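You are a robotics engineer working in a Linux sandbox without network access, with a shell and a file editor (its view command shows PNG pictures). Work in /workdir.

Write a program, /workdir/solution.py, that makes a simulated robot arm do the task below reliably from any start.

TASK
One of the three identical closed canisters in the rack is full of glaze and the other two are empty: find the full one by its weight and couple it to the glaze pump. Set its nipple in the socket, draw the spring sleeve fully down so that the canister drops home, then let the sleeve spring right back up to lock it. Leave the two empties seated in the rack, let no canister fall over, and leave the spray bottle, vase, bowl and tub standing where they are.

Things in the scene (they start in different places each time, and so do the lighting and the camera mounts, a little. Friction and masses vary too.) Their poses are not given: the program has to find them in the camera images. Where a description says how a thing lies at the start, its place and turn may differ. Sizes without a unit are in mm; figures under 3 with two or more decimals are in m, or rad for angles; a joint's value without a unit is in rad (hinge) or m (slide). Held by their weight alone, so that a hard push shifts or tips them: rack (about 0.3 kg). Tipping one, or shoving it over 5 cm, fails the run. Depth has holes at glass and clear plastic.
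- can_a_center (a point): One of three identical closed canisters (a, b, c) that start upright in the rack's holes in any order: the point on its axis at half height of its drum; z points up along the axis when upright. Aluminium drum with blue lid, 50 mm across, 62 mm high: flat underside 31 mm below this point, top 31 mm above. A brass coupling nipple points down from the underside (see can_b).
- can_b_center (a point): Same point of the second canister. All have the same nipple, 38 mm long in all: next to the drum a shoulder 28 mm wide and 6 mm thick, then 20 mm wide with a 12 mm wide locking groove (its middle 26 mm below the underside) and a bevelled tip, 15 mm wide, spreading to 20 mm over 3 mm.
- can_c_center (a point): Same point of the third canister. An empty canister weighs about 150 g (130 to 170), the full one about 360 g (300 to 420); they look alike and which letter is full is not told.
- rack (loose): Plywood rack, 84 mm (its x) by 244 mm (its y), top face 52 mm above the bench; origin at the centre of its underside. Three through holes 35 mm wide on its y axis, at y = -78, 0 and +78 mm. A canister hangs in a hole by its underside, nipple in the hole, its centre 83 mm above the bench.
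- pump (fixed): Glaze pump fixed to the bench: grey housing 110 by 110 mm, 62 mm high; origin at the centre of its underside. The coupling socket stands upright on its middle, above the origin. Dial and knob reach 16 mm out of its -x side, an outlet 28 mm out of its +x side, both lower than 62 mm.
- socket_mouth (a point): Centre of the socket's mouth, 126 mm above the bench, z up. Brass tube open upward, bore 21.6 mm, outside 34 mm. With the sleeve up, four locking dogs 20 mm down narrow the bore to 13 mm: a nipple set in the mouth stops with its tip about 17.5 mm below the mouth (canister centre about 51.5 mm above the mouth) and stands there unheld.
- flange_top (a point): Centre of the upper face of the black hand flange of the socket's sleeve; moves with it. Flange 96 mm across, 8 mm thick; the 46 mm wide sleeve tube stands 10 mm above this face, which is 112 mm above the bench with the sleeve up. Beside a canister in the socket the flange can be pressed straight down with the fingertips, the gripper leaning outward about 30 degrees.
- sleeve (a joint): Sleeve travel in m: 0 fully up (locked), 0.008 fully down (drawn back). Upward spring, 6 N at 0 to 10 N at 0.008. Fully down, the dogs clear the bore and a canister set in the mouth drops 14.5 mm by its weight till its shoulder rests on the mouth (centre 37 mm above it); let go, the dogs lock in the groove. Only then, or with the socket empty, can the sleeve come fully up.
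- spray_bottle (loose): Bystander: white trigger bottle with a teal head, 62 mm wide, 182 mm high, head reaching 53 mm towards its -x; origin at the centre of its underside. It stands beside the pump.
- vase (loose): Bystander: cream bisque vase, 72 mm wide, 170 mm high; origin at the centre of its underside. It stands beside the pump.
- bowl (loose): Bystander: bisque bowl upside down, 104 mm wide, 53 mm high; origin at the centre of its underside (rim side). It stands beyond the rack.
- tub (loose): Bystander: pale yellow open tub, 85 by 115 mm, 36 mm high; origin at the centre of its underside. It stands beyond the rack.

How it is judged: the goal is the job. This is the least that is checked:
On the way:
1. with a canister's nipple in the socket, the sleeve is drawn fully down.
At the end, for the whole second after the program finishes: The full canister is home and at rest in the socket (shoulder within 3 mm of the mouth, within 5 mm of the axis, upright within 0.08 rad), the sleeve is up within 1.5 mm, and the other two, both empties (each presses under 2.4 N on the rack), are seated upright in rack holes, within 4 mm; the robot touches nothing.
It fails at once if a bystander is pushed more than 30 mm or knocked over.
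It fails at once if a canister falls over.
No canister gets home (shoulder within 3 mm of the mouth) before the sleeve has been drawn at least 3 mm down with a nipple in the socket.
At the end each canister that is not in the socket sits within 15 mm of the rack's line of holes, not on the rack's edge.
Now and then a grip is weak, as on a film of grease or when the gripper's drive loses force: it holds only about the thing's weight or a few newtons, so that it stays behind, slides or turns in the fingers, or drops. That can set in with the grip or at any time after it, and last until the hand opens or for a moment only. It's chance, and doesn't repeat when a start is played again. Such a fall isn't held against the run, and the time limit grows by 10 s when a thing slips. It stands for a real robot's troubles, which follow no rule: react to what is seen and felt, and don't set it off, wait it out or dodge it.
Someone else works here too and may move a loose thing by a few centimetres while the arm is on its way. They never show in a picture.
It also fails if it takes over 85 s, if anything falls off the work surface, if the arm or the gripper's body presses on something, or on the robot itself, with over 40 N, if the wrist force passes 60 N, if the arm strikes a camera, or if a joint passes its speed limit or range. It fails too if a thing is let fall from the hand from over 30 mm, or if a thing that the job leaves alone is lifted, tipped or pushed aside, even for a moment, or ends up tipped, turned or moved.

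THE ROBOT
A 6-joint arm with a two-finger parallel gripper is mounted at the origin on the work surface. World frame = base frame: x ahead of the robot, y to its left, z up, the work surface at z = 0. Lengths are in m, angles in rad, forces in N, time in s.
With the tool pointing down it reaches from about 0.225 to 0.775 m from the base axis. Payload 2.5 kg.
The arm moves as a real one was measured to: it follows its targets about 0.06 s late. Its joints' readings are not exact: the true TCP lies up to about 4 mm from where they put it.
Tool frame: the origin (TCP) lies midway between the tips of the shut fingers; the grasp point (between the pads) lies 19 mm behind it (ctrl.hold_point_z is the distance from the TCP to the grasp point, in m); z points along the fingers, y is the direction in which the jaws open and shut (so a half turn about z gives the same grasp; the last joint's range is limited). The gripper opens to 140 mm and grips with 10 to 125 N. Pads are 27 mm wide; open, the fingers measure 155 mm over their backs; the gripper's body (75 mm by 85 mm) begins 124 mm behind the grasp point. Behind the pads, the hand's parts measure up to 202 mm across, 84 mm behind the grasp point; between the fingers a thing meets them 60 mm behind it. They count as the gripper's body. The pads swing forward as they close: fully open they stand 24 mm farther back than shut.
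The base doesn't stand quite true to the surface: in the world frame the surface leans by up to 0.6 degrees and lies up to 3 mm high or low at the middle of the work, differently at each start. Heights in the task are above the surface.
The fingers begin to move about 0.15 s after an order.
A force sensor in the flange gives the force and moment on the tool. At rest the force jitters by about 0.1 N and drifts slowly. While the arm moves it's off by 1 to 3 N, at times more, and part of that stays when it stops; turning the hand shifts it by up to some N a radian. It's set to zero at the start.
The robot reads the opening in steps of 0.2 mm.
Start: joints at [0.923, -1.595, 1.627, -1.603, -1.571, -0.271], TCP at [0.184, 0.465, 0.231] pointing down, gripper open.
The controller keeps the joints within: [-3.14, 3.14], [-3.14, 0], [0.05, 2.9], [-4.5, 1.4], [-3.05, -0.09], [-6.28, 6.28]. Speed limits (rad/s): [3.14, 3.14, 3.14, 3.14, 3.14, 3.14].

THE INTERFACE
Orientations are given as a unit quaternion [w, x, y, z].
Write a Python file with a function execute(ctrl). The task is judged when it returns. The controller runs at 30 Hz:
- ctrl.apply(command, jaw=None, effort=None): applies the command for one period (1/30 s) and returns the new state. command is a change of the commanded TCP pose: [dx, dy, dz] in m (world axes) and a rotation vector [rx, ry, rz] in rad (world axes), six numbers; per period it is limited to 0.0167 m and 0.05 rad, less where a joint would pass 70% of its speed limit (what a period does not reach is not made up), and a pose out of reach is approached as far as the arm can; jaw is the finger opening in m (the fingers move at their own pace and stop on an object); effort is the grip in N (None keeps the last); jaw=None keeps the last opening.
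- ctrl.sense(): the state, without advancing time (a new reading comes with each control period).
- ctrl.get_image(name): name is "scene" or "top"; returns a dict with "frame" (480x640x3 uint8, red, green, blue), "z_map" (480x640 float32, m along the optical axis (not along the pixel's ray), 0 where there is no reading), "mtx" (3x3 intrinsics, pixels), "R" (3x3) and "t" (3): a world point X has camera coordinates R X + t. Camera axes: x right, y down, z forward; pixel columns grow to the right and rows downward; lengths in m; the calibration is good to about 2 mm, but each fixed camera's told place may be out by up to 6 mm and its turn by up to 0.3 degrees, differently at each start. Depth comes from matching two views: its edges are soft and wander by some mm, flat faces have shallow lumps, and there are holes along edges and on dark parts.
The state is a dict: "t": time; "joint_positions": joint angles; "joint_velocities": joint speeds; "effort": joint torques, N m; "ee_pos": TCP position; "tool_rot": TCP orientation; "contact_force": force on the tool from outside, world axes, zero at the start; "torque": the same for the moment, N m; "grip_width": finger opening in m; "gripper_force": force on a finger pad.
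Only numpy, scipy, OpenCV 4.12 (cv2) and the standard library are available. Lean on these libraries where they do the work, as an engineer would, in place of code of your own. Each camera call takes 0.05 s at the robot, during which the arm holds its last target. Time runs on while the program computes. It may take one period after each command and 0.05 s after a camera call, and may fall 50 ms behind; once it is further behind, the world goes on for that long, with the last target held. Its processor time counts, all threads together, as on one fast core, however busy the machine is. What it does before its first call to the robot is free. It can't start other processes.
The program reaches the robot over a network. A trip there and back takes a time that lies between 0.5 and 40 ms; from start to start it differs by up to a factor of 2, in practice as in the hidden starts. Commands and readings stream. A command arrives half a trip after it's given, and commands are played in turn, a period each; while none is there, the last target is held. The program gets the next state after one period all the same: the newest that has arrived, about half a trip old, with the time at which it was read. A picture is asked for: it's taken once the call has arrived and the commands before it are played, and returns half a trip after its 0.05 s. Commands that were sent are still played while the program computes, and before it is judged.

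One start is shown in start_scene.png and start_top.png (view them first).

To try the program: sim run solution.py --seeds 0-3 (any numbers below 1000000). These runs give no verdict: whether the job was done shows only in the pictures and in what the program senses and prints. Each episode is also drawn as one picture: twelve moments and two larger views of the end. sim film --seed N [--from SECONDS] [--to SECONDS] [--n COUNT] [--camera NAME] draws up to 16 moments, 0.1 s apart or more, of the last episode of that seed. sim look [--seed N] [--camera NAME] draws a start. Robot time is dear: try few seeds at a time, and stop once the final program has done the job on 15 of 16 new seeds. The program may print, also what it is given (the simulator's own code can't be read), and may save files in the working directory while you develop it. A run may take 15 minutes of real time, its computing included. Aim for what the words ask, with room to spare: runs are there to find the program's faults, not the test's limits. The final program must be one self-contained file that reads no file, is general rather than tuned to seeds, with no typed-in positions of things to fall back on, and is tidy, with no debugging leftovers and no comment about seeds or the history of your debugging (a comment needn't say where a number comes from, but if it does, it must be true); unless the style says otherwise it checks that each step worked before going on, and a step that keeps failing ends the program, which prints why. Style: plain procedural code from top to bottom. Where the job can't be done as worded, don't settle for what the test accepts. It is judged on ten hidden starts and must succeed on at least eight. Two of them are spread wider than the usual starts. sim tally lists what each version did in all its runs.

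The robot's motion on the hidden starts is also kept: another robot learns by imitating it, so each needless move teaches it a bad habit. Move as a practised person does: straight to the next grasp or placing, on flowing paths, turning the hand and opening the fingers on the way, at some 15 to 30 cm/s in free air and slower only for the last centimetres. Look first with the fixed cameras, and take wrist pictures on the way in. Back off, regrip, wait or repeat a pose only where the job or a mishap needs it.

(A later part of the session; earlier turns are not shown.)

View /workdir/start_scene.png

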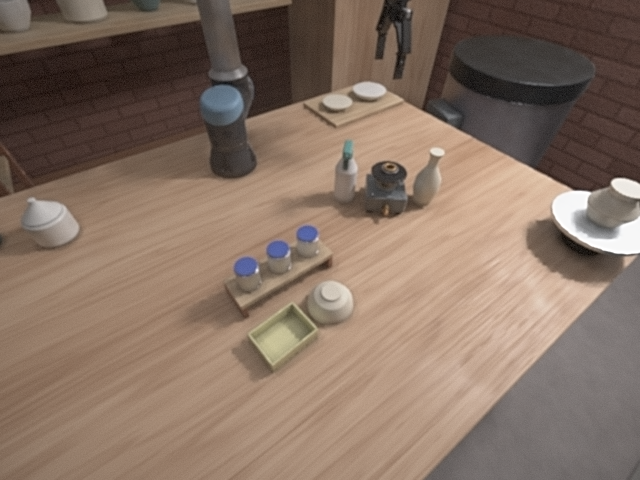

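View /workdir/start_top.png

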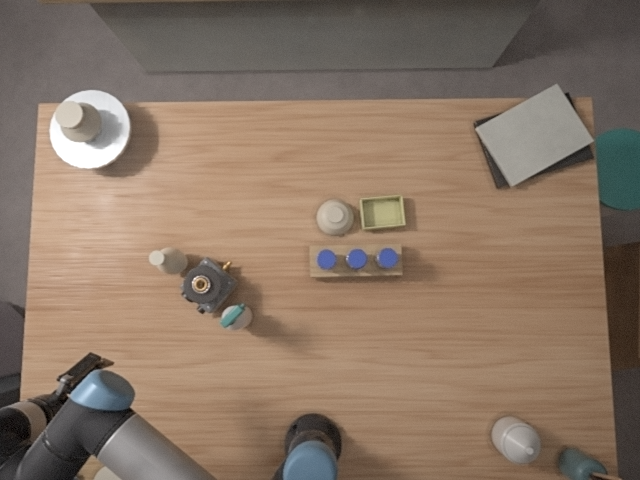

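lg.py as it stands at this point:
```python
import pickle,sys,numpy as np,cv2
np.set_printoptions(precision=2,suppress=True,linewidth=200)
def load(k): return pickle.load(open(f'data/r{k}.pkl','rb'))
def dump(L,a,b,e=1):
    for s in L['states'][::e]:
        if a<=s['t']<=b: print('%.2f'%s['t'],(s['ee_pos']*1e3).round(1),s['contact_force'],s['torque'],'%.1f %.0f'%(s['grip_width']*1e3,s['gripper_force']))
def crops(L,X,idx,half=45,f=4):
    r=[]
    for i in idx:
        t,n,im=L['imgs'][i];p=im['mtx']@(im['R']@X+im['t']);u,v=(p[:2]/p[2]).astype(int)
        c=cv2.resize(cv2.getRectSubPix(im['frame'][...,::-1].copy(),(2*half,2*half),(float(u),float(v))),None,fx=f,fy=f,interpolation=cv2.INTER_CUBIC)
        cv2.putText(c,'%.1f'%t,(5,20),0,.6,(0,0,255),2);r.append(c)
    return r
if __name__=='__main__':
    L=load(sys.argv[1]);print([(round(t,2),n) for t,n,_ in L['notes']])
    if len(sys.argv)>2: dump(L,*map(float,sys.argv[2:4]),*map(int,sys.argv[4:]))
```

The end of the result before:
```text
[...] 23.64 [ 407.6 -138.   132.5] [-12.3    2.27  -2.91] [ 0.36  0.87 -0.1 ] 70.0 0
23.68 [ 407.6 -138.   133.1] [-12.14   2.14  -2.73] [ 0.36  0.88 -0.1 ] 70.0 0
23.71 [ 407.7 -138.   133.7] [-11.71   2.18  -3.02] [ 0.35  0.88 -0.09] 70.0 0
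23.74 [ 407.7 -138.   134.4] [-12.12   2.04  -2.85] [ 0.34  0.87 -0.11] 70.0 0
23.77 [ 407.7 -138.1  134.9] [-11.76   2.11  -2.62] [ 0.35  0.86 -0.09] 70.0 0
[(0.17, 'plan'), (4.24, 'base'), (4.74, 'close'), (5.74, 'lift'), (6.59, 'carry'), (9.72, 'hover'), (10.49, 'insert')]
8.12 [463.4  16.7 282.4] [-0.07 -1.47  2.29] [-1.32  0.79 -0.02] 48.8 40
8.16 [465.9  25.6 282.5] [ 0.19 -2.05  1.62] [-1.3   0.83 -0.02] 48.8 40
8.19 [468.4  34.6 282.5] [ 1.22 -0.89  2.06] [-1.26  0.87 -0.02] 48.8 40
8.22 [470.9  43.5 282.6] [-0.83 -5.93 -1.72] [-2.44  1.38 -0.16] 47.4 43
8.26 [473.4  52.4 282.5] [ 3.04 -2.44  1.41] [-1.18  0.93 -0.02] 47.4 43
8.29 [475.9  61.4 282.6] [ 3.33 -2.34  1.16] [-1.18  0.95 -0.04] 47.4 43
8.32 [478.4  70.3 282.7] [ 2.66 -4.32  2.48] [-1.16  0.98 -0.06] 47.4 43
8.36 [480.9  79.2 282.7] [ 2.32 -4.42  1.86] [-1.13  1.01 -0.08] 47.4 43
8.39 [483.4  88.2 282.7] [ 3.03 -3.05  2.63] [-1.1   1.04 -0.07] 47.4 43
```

```bash
cd /workdir; cat p_head.py p_vision.py p_scene.py p_move.py > lib.py; cat > ov.py <<'E'
from lg import *
from lib import *
def overlay(v,circles,X,half=30,f=12):
    pr=lambda P:(lambda p:p[...,:2]/p[...,2:])((P@v['R'].T+v['t'])@v['mtx'].T)
    c=pr(X).round();im=cv2.resize(v['frame'][int(c[1])-half:int(c[1])+half,int(c[0])-half:int(c[0])+half,::-1],None,fx=f,fy=f,interpolation=cv2.INTER_CUBIC)
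    a=np.linspace(0,6.283,24,endpoint=False)
    for C,r in circles:
        for q in (pr(C+r*np.c_[np.cos(a),np.sin(a),0*a])-c+half+.5)*f-.5: cv2.circle(im,tuple(q.round().astype(int)),1,(0,255,0),-1)
    return im
if __name__=='__main__':
  rows=[]
  for k in ('293','630'):
    L=load(k);P=L['notes'][0][2];m=P['mouth'];r=[]
    for i in (0,1,-4,-3):
        t,n,v=L['imgs'][i];v=corrected(v,P['fix'][n])
        cs=[(m,.017),(m,.0108),(m-.004*UP,.023),(m-.014*UP,.048)]
        if i<0: cs=[(m+.112*UP,.023),(m+.05*UP,.025),(m+.012*UP,.0075),(m-.014*UP,.048)]
        r.append(overlay(v,cs,m+(.055*UP if i<0 else 0),half=28,f=8))
    rows.append(np.hstack(r))
  cv2.imwrite('pics/d.png',np.vstack(rows))
E
python3 ov.py
```

View /workdir/pics/d.png

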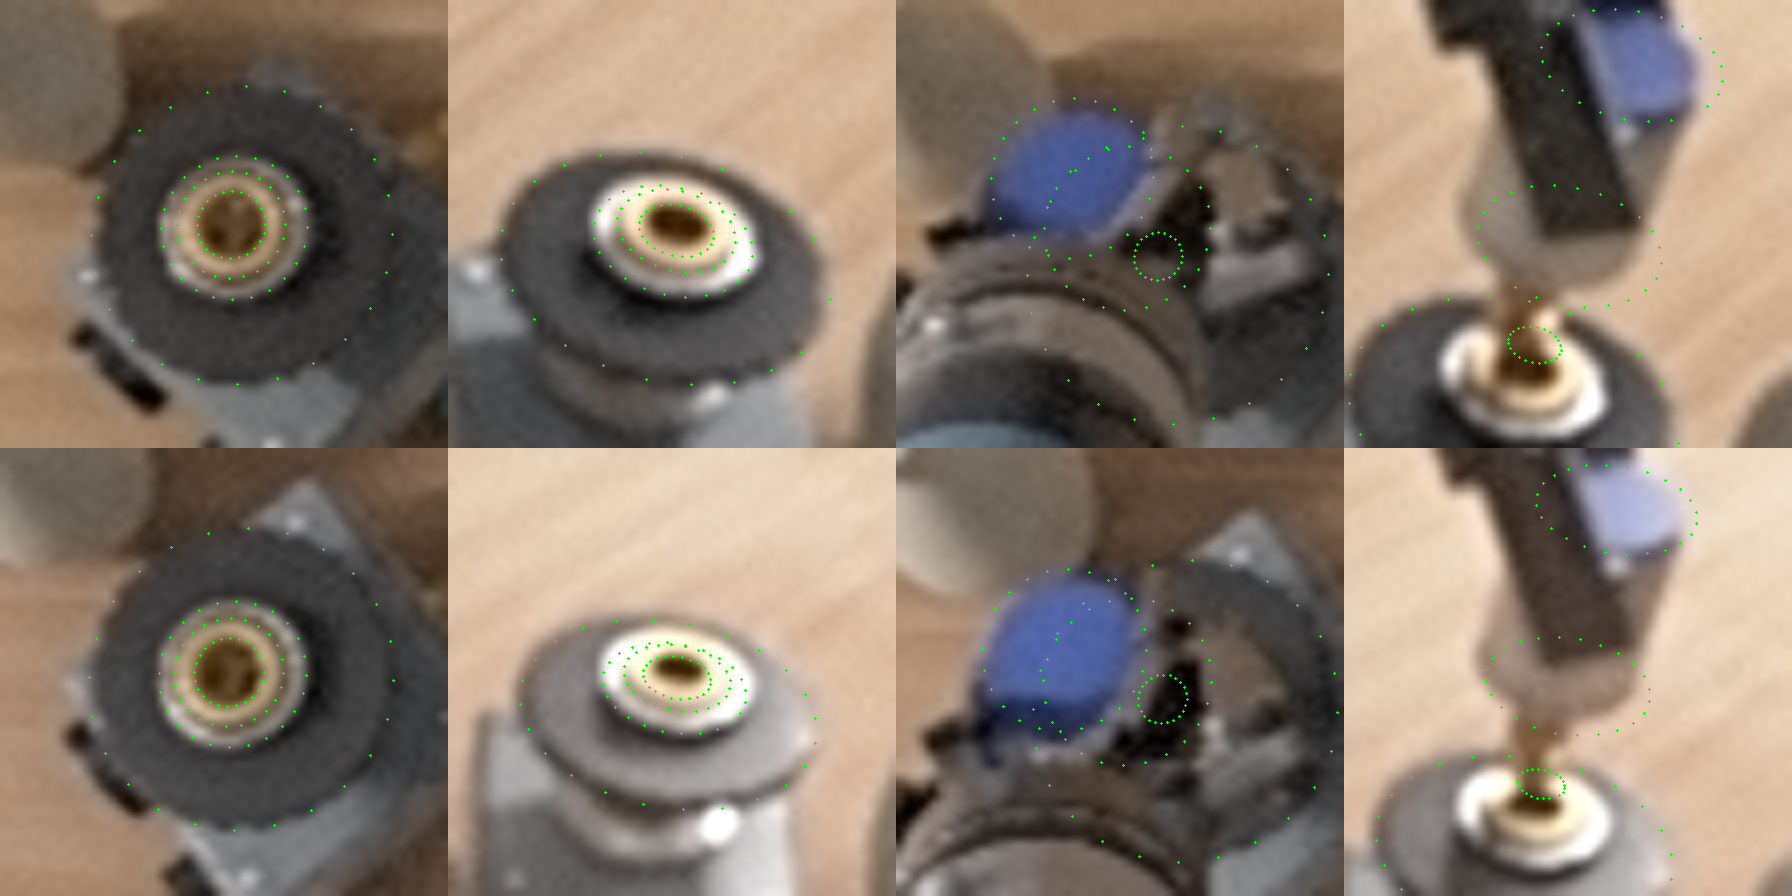

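```bash
cd /workdir; cat > t2.py <<'E'
from ov import *
rows=[]
for k in ('293','630'):
    L=load(k);P=L['notes'][0][2];m=P['mouth'];r=[]
    for i,X in ((0,P['lids'][0]),(1,P['lids'][0]),(-6,m+.112*UP),(-4,m+.112*UP),(-3,m+.112*UP)):
        t,n,v=L['imgs'][i];v=corrected(v,P['fix'][n])
        print(k,n,[((a-X)[:2]*1e3,round(q,3)) for a,q in (locate([v],X,((0,-1,1),[(rr,0,.003,1)]),.015) for rr in (.021,.022,.023,.024))])
        p=rectify(v,v['frame'],X,.04,.00025)[::-1,::-1]
        f=p[...,2].astype(float)-p[...,1]
        g=cv2.cvtColor(np.clip(f*2+100,0,255).astype('u1'),cv2.COLOR_GRAY2BGR)
        p=np.vstack([p[...,::-1],g]).copy()
        for y in (160,481): cv2.circle(p,(160,y),92,(0,255,0),1)
        r.append(p)
    rows.append(np.hstack(r))
cv2.imwrite('pics/d.png',np.vstack(rows))
E
python3 t2.py
```

View /workdir/pics/d.png

```text
293 top [(array([ 1. , -1.5]), np.float32(0.15)), (array([ 0.5, -1.5]), np.float32(0.157)), (array([ 0., -2.]), np.float32(0.155)), (array([ 0., -2.]), np.float32(0.145))]
293 scene [(array([0.5, 1.5]), np.float32(0.134)), (array([0. , 1.5]), np.float32(0.148)), (array([-0.5,  2. ]), np.float32(0.152)), (array([-0.5,  2.5]), np.float32(0.146))]
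293 top [(array([1.5, 2.5]), np.float32(0.114)), (array([1., 2.]), np.float32(0.107)), (array([0. , 1.5]), np.float32(0.098)), (array([-1.,  1.]), np.float32(0.087))]
293 top [(array([1.5, 0.5]), np.float32(0.116)), (array([0.5, 0.5]), np.float32(0.109)), (array([0., 0.]), np.float32(0.1)), (array([-1. , -0.5]), np.float32(0.09))]
293 scene [(array([-3. , -2.5]), np.float32(0.054)), (array([-4. , -2.5]), np.float32(0.053)), (array([-5.5, -3.5]), np.float32(0.052)), (array([-6.5, -3. ]), np.float32(0.053))]
630 top [(array([0.5, 0.5]), np.float32(0.133)), (array([0.5, 0. ]), np.float32(0.147)), (array([0.5, 0. ]), np.float32(0.152)), (array([0.5, 0.5]), np.float32(0.147))]
630 scene [(array([-0.5, -0.5]), np.float32(0.119)), (array([-0.5, -0.5]), np.float32(0.124)), (array([-1. , -0.5]), np.float32(0.121)), (array([-1.,  0.]), np.float32(0.113))]
630 top [(array([2.5, 0. ]), np.float32(0.124)), (array([ 3. , -0.5]), np.float32(0.123)), (array([ 3. , -0.5]), np.float32(0.117)), (array([2. , 0.5]), np.float32(0.108))]
630 top [(array([-1.5,  1.5]), np.float32(0.124)), (array([-1.,  1.]), np.float32(0.122)), (array([-1.,  1.]), np.float32(0.117)), (array([-1.,  1.]), np.float32(0.111))]
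630 scene [(array([0.5, 4.5]), np.float32(0.037)), (array([-0.5,  4. ]), np.float32(0.034)), (array([-3. , -0.5]), np.float32(0.032)), (array([-4., -2.]), np.float32(0.032))]
```

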